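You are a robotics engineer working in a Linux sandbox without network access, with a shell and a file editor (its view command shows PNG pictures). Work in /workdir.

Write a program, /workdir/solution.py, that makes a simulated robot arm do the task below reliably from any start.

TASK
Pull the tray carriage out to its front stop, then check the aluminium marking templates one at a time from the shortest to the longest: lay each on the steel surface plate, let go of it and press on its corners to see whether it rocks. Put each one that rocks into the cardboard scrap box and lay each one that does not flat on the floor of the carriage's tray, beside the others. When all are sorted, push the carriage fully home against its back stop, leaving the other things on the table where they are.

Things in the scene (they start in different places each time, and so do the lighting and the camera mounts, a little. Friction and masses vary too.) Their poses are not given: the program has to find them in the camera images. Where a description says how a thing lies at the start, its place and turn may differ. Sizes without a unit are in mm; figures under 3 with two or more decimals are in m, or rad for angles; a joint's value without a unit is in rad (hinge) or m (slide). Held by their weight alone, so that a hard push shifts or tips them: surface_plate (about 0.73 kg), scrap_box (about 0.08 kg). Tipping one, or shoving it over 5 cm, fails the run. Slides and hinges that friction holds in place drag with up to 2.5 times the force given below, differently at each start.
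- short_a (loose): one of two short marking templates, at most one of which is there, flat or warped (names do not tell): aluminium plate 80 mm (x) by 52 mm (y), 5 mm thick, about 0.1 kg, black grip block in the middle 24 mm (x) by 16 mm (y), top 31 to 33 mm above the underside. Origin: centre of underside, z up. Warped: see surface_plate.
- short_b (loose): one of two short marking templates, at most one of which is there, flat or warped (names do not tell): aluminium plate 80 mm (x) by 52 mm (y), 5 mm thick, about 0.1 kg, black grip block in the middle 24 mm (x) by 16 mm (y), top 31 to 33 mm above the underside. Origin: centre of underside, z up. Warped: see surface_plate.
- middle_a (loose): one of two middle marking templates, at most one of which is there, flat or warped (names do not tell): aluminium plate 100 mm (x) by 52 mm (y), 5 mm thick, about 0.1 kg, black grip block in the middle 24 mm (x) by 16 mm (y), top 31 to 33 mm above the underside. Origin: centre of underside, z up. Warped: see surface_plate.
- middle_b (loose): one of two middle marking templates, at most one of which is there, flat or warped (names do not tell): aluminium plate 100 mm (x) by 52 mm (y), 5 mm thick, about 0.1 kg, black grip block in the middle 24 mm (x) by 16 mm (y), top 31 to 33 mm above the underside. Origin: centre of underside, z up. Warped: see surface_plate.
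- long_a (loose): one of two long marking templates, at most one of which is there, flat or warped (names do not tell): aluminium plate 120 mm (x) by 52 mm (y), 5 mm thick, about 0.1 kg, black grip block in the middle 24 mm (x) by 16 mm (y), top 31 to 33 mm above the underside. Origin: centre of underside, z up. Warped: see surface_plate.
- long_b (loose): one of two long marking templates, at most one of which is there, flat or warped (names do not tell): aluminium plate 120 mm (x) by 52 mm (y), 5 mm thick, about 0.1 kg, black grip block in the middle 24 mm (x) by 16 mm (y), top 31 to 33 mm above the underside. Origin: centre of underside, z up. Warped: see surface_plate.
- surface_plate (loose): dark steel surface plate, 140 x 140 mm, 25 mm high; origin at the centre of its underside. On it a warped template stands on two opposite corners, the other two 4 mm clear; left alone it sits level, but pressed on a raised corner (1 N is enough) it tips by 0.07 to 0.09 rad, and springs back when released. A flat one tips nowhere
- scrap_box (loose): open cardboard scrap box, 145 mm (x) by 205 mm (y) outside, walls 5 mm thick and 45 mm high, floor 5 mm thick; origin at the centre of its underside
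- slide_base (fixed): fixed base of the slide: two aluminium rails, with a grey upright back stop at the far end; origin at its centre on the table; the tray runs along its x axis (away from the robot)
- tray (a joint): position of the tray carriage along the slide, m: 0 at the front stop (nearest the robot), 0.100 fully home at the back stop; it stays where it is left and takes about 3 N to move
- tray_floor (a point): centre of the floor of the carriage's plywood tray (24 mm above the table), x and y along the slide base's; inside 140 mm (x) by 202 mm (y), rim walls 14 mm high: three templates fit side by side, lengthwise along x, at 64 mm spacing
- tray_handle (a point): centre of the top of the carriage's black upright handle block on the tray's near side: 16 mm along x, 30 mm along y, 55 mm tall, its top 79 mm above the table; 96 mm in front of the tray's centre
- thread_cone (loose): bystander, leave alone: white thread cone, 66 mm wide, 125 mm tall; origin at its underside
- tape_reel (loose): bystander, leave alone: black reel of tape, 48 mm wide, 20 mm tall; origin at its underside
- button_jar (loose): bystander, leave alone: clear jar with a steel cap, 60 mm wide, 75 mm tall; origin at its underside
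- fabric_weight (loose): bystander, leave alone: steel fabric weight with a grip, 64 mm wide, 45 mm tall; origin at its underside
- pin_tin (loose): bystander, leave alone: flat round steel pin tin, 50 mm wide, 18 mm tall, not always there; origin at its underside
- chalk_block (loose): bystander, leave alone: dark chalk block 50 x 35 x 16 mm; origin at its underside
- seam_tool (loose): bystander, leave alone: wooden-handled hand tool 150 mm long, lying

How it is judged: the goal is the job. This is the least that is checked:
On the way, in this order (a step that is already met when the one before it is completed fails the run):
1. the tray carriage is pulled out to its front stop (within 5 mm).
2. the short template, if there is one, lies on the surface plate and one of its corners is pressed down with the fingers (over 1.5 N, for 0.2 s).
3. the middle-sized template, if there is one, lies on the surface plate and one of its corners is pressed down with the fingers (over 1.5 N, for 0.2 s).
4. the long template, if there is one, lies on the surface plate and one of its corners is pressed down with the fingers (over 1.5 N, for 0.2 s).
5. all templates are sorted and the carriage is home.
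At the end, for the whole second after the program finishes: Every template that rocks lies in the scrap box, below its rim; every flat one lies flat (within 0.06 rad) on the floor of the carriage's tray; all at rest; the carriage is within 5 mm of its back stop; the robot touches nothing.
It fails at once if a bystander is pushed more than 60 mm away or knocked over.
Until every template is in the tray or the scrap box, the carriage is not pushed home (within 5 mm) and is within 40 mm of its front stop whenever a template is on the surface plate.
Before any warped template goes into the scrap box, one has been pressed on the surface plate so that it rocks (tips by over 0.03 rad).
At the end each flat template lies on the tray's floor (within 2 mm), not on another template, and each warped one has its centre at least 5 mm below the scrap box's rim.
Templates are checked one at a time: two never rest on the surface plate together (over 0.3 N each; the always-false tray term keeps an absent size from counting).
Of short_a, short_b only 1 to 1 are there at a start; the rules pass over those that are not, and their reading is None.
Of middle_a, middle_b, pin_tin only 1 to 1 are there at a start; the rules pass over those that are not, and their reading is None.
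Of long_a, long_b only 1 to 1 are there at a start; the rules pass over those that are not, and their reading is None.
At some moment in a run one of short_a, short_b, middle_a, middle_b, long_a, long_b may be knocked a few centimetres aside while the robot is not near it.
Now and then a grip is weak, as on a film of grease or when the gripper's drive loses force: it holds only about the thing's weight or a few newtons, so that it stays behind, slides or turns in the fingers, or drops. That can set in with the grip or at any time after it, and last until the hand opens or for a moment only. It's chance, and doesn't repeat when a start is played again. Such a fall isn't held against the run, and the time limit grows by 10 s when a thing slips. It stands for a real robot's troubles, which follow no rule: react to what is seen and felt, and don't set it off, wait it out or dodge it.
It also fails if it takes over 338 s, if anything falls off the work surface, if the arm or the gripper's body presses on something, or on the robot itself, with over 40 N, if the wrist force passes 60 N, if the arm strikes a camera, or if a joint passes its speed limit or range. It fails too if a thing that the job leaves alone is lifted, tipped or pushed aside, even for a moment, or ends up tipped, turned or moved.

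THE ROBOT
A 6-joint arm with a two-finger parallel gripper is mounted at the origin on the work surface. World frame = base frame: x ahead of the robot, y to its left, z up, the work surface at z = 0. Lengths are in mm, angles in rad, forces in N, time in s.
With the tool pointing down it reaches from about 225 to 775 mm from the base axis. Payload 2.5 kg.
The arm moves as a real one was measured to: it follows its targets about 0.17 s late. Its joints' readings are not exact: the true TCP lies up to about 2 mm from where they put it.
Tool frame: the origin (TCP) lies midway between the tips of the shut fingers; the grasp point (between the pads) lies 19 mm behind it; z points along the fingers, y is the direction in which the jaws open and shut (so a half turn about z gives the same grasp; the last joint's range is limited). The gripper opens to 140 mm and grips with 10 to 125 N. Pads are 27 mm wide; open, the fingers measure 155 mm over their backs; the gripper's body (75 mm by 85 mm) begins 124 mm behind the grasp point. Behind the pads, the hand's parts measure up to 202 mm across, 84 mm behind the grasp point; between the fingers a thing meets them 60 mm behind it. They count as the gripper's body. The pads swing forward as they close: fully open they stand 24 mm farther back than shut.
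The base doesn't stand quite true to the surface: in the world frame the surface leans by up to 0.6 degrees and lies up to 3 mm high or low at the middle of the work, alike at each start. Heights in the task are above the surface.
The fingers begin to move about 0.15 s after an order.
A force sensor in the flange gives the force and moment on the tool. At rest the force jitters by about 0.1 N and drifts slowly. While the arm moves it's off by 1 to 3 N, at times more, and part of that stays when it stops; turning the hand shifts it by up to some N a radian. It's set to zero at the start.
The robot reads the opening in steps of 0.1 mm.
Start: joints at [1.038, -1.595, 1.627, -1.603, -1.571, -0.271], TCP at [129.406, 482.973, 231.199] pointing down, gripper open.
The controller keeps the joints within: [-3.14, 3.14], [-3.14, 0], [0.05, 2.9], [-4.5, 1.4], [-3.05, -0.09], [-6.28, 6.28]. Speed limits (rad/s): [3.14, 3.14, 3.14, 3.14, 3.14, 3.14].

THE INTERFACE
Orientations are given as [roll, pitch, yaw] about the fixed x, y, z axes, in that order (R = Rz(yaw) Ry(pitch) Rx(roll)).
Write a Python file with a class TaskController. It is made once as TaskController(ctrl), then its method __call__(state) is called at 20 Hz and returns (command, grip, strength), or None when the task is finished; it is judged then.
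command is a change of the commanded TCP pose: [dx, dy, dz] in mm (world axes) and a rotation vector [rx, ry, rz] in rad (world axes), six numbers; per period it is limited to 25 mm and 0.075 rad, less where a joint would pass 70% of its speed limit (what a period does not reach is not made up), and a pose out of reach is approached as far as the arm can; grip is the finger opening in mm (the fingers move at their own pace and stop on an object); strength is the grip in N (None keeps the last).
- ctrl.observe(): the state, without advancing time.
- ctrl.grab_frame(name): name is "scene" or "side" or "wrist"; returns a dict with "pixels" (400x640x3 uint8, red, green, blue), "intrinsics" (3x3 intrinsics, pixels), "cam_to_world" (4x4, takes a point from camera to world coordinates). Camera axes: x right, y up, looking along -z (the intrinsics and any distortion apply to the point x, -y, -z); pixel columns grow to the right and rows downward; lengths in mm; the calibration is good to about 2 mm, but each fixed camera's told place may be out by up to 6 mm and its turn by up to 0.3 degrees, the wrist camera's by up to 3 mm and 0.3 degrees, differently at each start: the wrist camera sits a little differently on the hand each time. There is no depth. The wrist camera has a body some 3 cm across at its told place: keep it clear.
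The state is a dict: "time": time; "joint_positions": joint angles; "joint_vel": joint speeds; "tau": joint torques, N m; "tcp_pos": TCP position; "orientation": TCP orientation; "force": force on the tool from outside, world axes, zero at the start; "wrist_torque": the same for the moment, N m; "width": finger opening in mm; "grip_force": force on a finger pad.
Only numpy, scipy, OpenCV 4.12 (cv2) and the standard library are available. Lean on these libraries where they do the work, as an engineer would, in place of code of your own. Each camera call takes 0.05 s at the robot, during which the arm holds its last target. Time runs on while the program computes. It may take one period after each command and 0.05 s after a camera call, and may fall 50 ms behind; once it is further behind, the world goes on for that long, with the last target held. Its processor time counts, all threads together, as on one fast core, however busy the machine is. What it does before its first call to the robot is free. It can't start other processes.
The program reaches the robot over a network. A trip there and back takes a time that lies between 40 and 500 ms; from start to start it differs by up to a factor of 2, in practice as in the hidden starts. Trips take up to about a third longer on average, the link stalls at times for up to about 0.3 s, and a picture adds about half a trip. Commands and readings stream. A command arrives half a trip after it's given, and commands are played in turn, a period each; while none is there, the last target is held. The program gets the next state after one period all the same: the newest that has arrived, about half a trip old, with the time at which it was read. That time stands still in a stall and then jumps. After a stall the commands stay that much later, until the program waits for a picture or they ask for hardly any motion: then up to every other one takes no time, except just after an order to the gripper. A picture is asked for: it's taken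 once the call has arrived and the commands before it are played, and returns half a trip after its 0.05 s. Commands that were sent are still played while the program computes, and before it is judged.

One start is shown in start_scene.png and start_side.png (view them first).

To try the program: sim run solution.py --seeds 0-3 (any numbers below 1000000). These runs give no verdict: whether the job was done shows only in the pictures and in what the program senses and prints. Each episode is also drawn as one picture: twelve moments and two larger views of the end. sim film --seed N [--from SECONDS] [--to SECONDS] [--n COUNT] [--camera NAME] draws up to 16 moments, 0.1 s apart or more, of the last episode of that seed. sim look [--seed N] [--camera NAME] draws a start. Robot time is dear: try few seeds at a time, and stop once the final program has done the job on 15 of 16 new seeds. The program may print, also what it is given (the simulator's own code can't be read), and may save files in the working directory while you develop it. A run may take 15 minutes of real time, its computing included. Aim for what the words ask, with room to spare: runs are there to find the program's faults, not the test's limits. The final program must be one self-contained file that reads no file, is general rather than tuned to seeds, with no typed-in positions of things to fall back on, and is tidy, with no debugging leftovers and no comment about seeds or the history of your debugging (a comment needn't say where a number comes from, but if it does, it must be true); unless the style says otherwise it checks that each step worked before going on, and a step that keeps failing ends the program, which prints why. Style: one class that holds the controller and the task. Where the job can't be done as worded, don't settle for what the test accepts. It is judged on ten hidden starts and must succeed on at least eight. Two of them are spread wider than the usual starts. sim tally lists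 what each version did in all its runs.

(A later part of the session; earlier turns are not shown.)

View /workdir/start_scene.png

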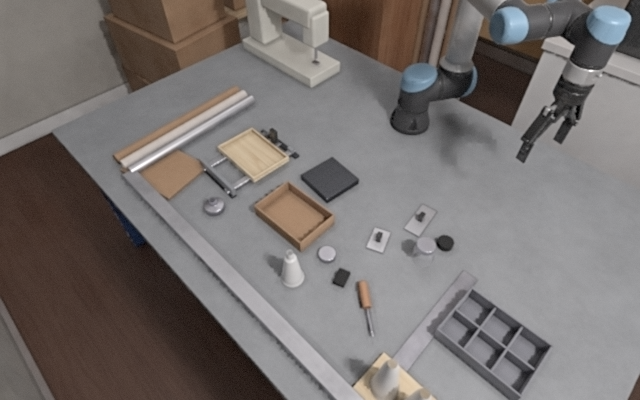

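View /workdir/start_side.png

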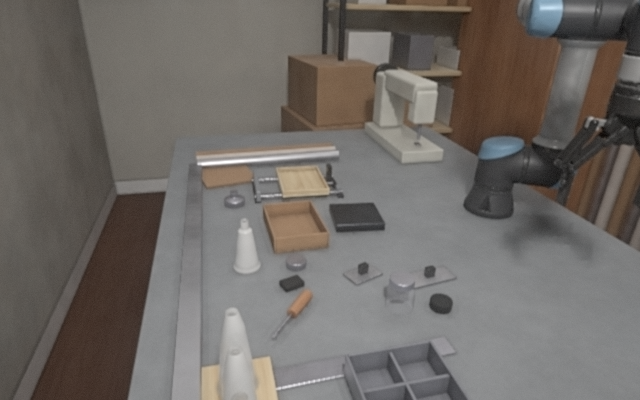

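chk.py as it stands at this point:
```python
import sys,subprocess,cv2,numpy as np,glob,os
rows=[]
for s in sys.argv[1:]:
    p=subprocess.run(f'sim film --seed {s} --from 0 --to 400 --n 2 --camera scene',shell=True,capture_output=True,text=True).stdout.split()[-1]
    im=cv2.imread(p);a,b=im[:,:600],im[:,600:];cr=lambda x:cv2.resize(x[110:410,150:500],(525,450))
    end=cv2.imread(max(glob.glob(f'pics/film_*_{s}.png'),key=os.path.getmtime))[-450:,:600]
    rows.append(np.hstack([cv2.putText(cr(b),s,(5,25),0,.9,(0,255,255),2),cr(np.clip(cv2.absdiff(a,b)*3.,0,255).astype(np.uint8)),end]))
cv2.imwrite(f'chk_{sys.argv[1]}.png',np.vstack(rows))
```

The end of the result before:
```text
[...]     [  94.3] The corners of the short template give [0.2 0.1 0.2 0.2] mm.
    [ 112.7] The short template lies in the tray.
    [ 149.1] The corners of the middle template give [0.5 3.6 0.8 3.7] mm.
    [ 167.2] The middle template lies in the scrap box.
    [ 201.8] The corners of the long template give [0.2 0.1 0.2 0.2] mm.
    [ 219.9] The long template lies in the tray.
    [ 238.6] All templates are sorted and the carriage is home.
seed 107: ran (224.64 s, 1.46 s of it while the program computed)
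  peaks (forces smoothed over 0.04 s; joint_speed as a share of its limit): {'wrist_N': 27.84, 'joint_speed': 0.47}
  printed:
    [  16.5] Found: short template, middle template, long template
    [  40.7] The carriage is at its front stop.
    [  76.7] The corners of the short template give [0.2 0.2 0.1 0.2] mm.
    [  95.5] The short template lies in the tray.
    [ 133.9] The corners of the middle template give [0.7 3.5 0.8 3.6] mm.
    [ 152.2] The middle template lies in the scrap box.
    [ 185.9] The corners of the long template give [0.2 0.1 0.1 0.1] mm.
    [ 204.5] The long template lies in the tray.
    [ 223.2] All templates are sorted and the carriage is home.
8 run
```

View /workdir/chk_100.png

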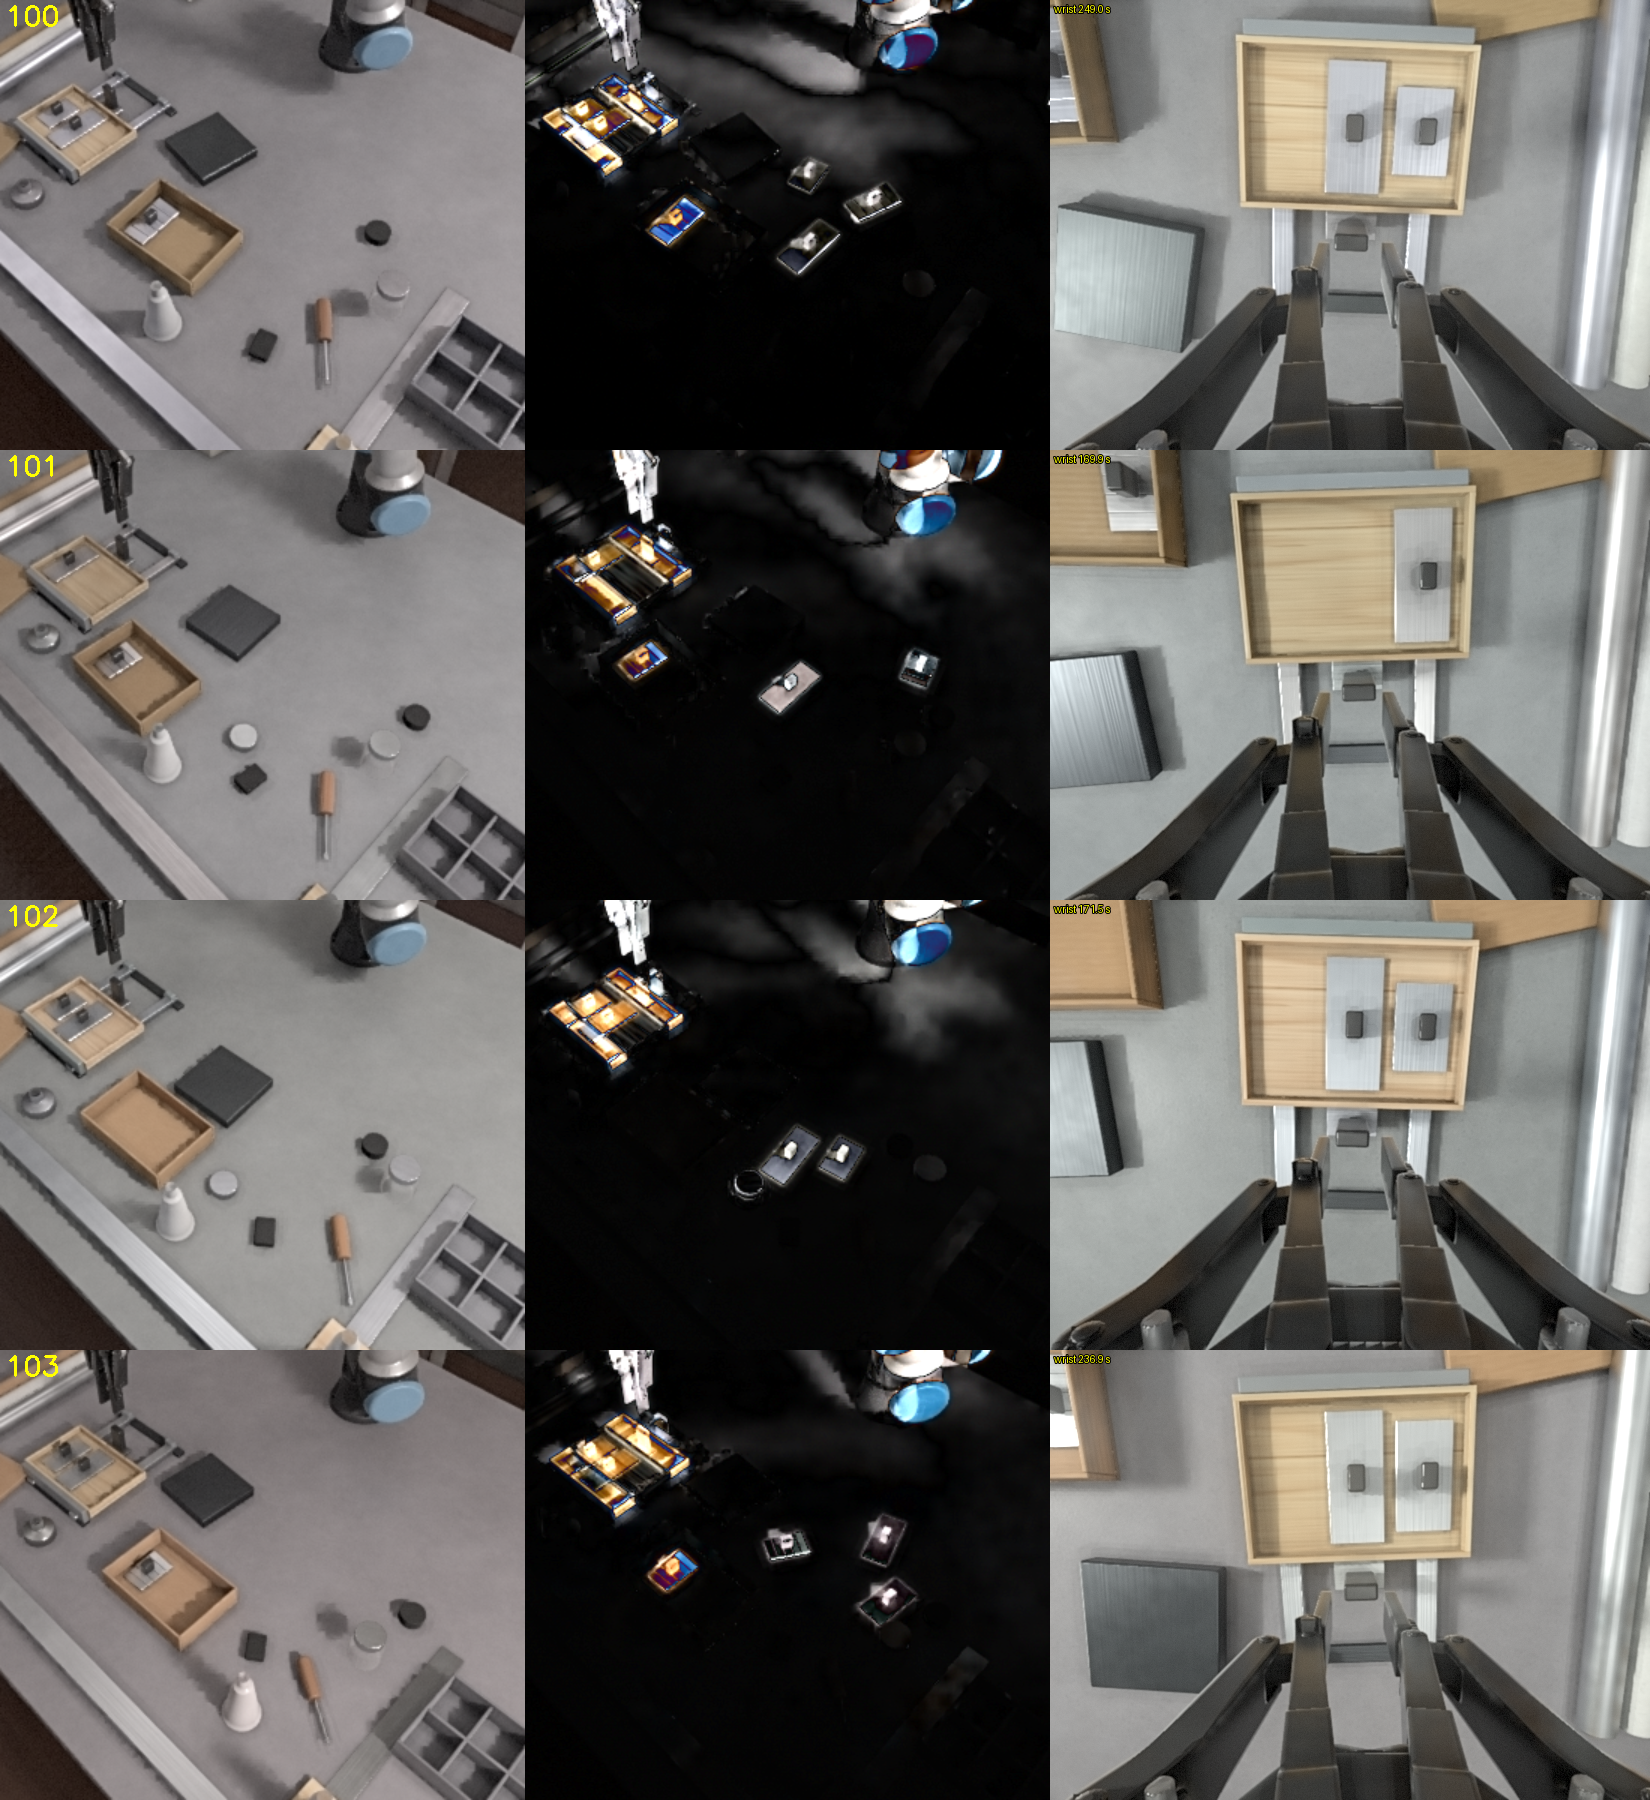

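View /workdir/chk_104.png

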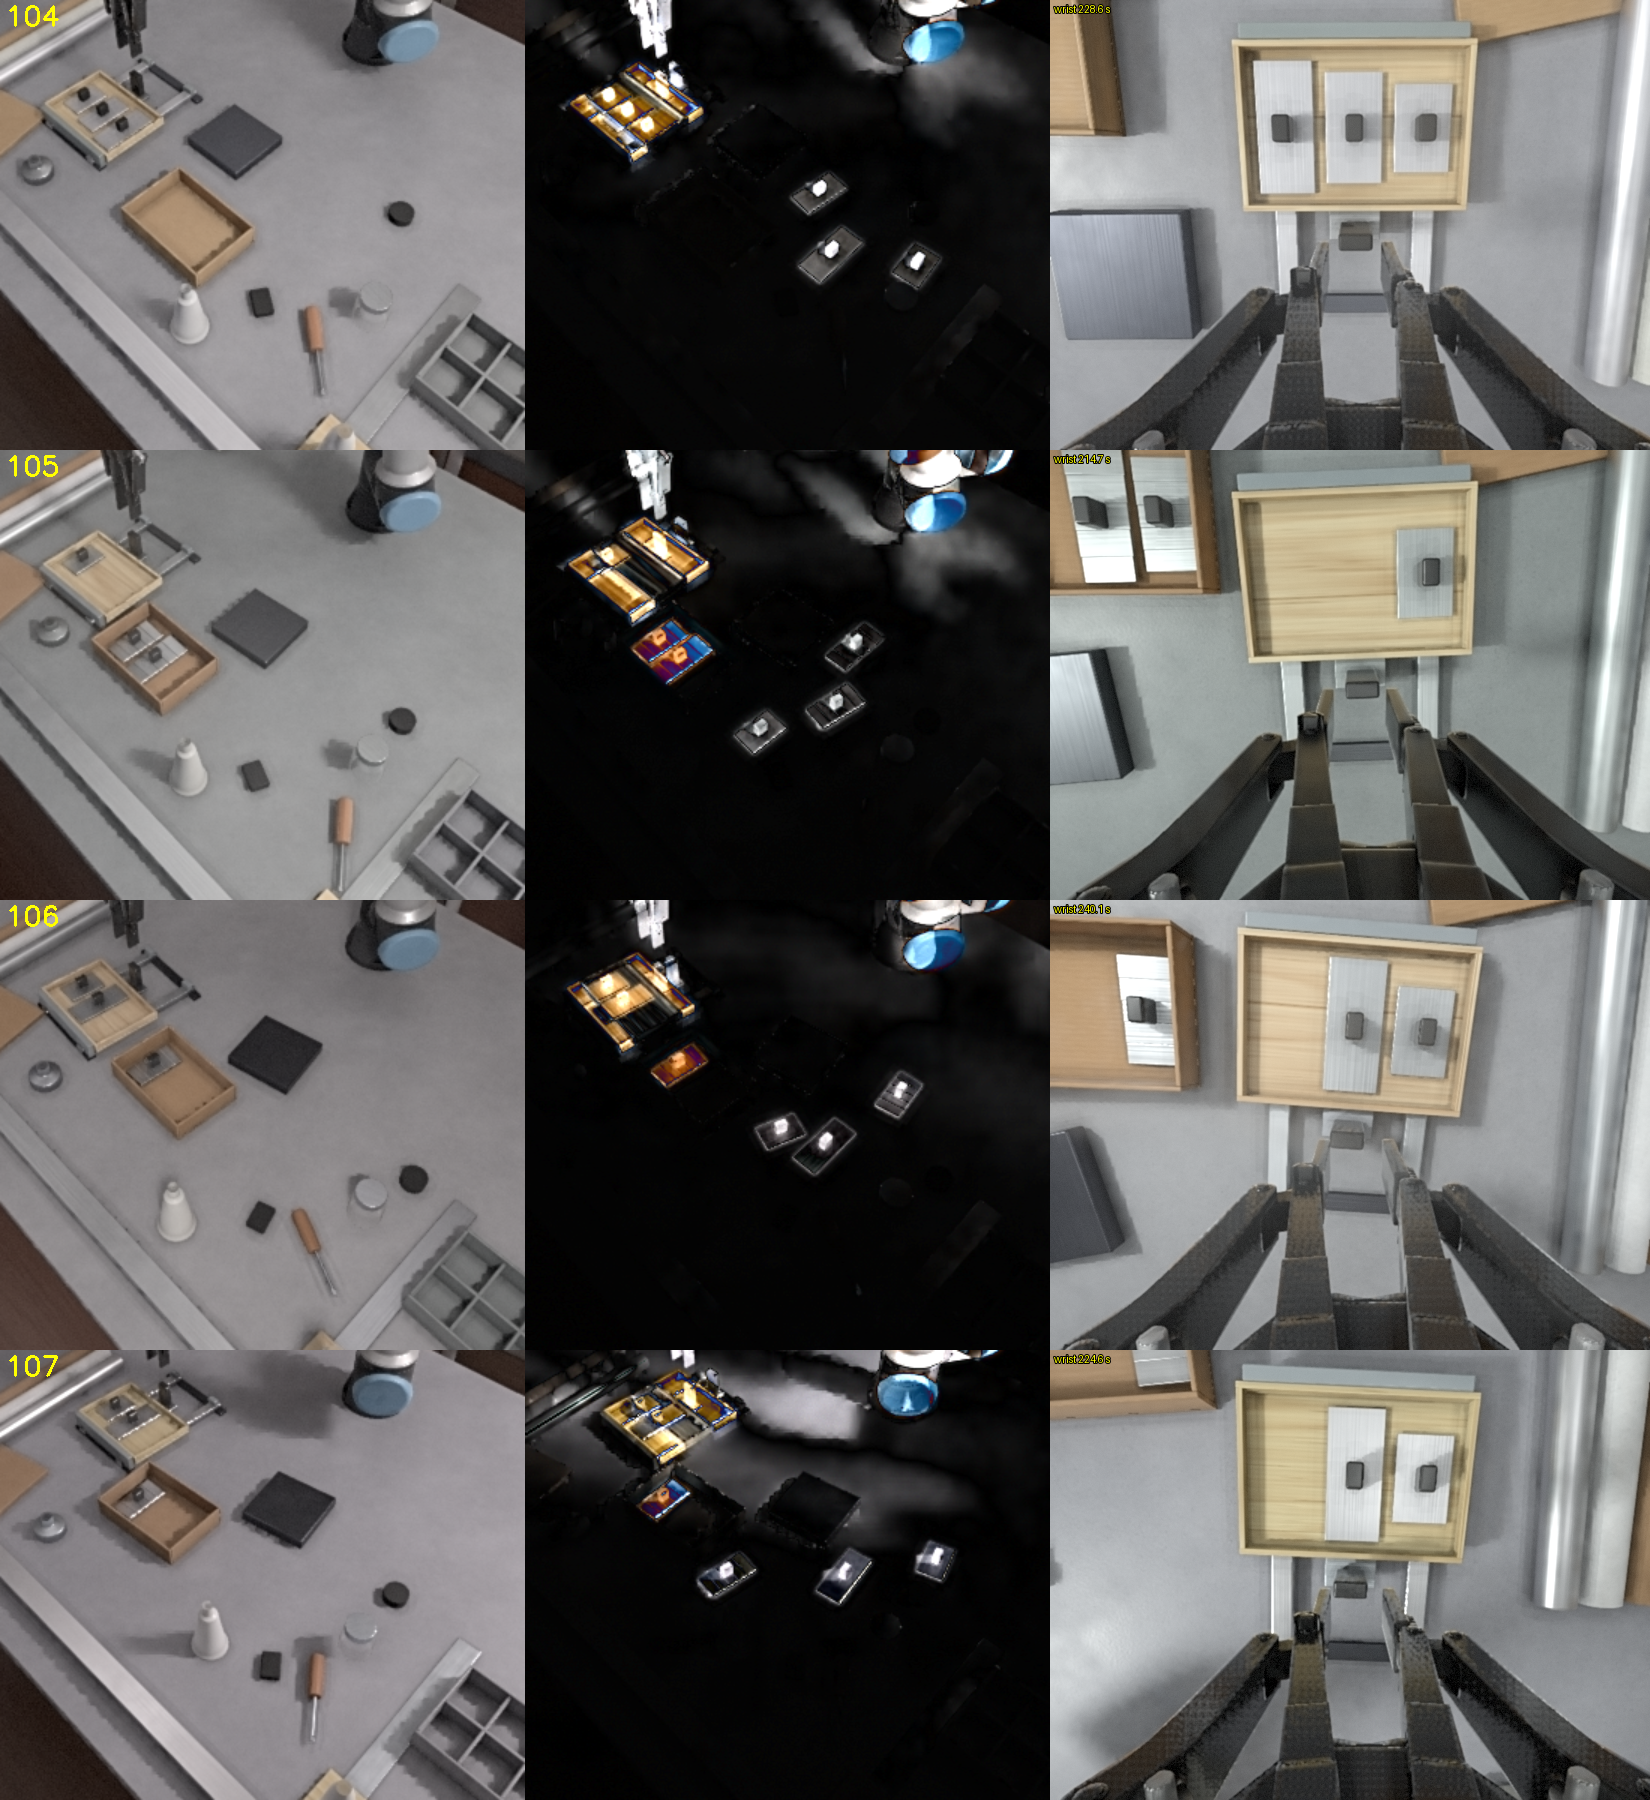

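```bash
cd /workdir; cat > z7.py <<'E'
import subprocess,cv2,numpy as np
def pair(s,a,b):
    p=subprocess.run(f'sim film --seed {s} --from {a} --to {b} --n 2 --camera scene',shell=True,capture_output=True,text=True).stdout.split()[-1]
    im=cv2.imread(p);return im[:,:600],im[:,600:]
f=[*pair(102,0,95),*pair(102,107,125)]
top=np.hstack([cv2.resize(x[250:330,270:370],None,fx=4.5,fy=4.5,interpolation=cv2.INTER_CUBIC) for x in f])
def tin(x): return cv2.cvtColor(x[286:314,284:312],cv2.COLOR_BGR2GRAY).astype(np.float32)
for x in f[1:]:
    w=np.eye(2,3,dtype=np.float32);m=np.ones((28,28),np.uint8);m[:10,18:]=0
    print(cv2.findTransformECC(tin(f[0]),tin(x),w,cv2.MOTION_TRANSLATION,(3,50,1e-4),m,1)[1][:,2])
g=[*pair(100,0,12),*pair(100,20,32)]
cv2.imwrite('m.png',np.vstack([top,np.hstack([cv2.resize(x[170:330,270:470],(450,360)) for x in g])]))
E
python3 z7.py; sim run solution.py --seeds 108-115 | grep -v drawn; python3 chk.py 108 109 110 111; python3 chk.py 112 113 114 115
```

View /workdir/m.png

View /workdir/chk_108.png

View /workdir/chk_112.png

```text
[-0.7573282  0.7382626]
[-0.7160515  0.6818018]
[-0.6216559  0.684816 ]
seed 108: ran (223.39 s, 1.6 s of it while the program computed)
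  peaks (forces smoothed over 0.04 s; joint_speed as a share of its limit): {'wrist_N': 32.75, 'joint_speed': 0.46}
  printed:
    [  16.8] Found: short template, middle template, long template
    [  42.8] The carriage is at its front stop.
    [  80.1] The corners of the short template give [0.7 3.4 0.6 3.5] mm.
    [  97.5] The short template lies in the scrap box.
    [ 133.2] The corners of the middle template give [0.2 0.2 0.2 0.2] mm.
    [ 150.2] The middle template lies in the tray.
    [ 187.7] The corners of the long template give [0.7 3.2 0.7 3.6] mm.
    [ 204.9] The long template lies in the scrap box.
    [ 221.9] All templates are sorted and the carriage is home.
seed 109: ran (175.22 s, 0.94 s of it while the program computed)
  peaks (forces smoothed over 0.04 s; joint_speed as a share of its limit): {'wrist_N': 32.95, 'joint_speed': 0.46}
  printed:
    [  17.6] Found: short template, long template
    [  44.3] The carriage is at its front stop.
    [  79.9] The corners of the short template give [0.2 0.2 0.2 0.1] mm.
    [  88.5] The short template slipped from the fingers.
    [ 105.5] The short template lies in the tray.
    [ 140.6] The corners of the long template give [0.2 0.2 0.1 0.1] mm.
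    [ 157.6] The long template lies in the tray.
    [ 173.7] All templates are sorted and the carriage is home.
seed 110: ran (230.61 s, 2.48 s of it while the program computed)
  peaks (forces smoothed over 0.04 s; joint_speed as a share of its limit): {'wrist_N': 33.49, 'joint_speed': 0.46}
  printed:
    [  16.2] Found: short template, middle template, long template
    [  41.8] The carriage is at its front stop.
    [  78.2] The corners of the short template give [0.2 0.2 0.1 0.2] mm.
    [  93.9] The short template lies in the tray.
    [ 141.5] The corners of the middle template give [0.2 0.1 0.2 0.1] mm.
    [ 157.8] The middle template lies in the tray.
    [ 193.8] The corners of the long template give [0.7 3.7 0.8 3.7] mm.
    [ 211.4] The long template lies in the scrap box.
    [ 229.1] All templates are sorted and the carriage is home.
seed 111: ran (228.72 s, 1.64 s of it while the program computed)
  peaks (forces smoothed over 0.04 s; joint_speed as a share of its limit): {'wrist_N': 30.69, 'joint_speed': 0.46}
  printed:
    [  16.7] Found: short template, middle template, long template
    [  41.9] The carriage is at its front stop.
    [  82.2] The corners of the short template give [0.7 3.2 0.7 3.5] mm.
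    [ 100.1] The short template lies in the scrap box.
    [ 135.3] The corners of the middle template give [0.2 0.2 0.2 0.2] mm.
    [ 153.2] The middle template lies in the tray.
    [ 189.1] The corners of the long template give [0.2 0.1 0.1 0.1] mm.
    [ 206.7] The long template lies in the tray.
    [ 227.2] All templates are sorted and the carriage is home.
seed 112: ran (171.26 s, 0.66 s of it while the program computed)
  peaks (forces smoothed over 0.04 s; joint_speed as a share of its limit): {'wrist_N': 29.49, 'joint_speed': 0.46}
  printed:
    [  16.7] Found: short template, long template
    [  46.2] The carriage is at its front stop.
    [  81.7] The corners of the short template give [0.5 3.6 0.7 3.5] mm.
    [  99.2] The short template lies in the scrap box.
    [ 135.3] The corners of the long template give [0.8 3.7 0.8 3.8] mm.
    [ 152.5] The long template lies in the scrap box.
    [ 169.7] All templates are sorted and the carriage is home.
seed 113: ran (175.57 s, 0.95 s of it while the program computed)
  peaks (forces smoothed over 0.04 s; joint_speed as a share of its limit): {'wrist_N': 27.94, 'joint_speed': 0.46}
  printed:
    [  19.0] Found: short template, long template
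    [  45.4] The carriage is at its front stop.
    [  81.1] The corners of the short template give [0.7 3.5 0.7 3.5] mm.
    [  99.4] The short template lies in the scrap box.
    [ 136.5] The corners of the long template give [0.2 0.2 0.2 0.2] mm.
    [ 153.9] The long template lies in the tray.
    [ 174.1] All templates are sorted and the carriage is home.
seed 114: ran (241.85 s, 1.47 s of it while the program computed)
  peaks (forces smoothed over 0.04 s; joint_speed as a share of its limit): {'wrist_N': 32.18, 'joint_speed': 0.45}
  printed:
    [  36.5] Found: short template, middle template, long template
    [  63.5] The carriage is at its front stop.
    [  98.9] The corners of the short template give [0.6 3.5 0.7 3.6] mm.
    [ 116.1] The short template lies in the scrap box.
    [ 151.7] The corners of the middle template give [0.7 3.3 0.7 3.6] mm.
    [ 169.5] The middle template lies in the scrap box.
    [ 203.3] The corners of the long template give [0.2 0.1 0.1 0.2] mm.
    [ 220.9] The long template lies in the tray.
    [ 240.3] All templates are sorted and the carriage is home.
seed 115: ran (216.97 s, 2.18 s of it while the program computed)
  peaks (forces smoothed over 0.04 s; joint_speed as a share of its limit): {'wrist_N': 28.28, 'joint_speed': 0.46}
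  printed:
    [  16.1] Found: short template, middle template, long template
    [  41.7] The carriage is at its front stop.
    [  77.6] The corners of the short template give [0.2 0.1 0.1 0.1] mm.
    [  95.1] The short template lies in the tray.
    [ 130.0] The corners of the middle template give [0.2 0.1 0.1 0.1] mm.
    [ 147.3] The middle template lies in the tray.
    [ 182.1] The corners of the long template give [0.2 0.2 0.1 0.2] mm.
    [ 199.1] The long template lies in the tray.
    [ 215.5] All templates are sorted and the carriage is home.
8 run
```

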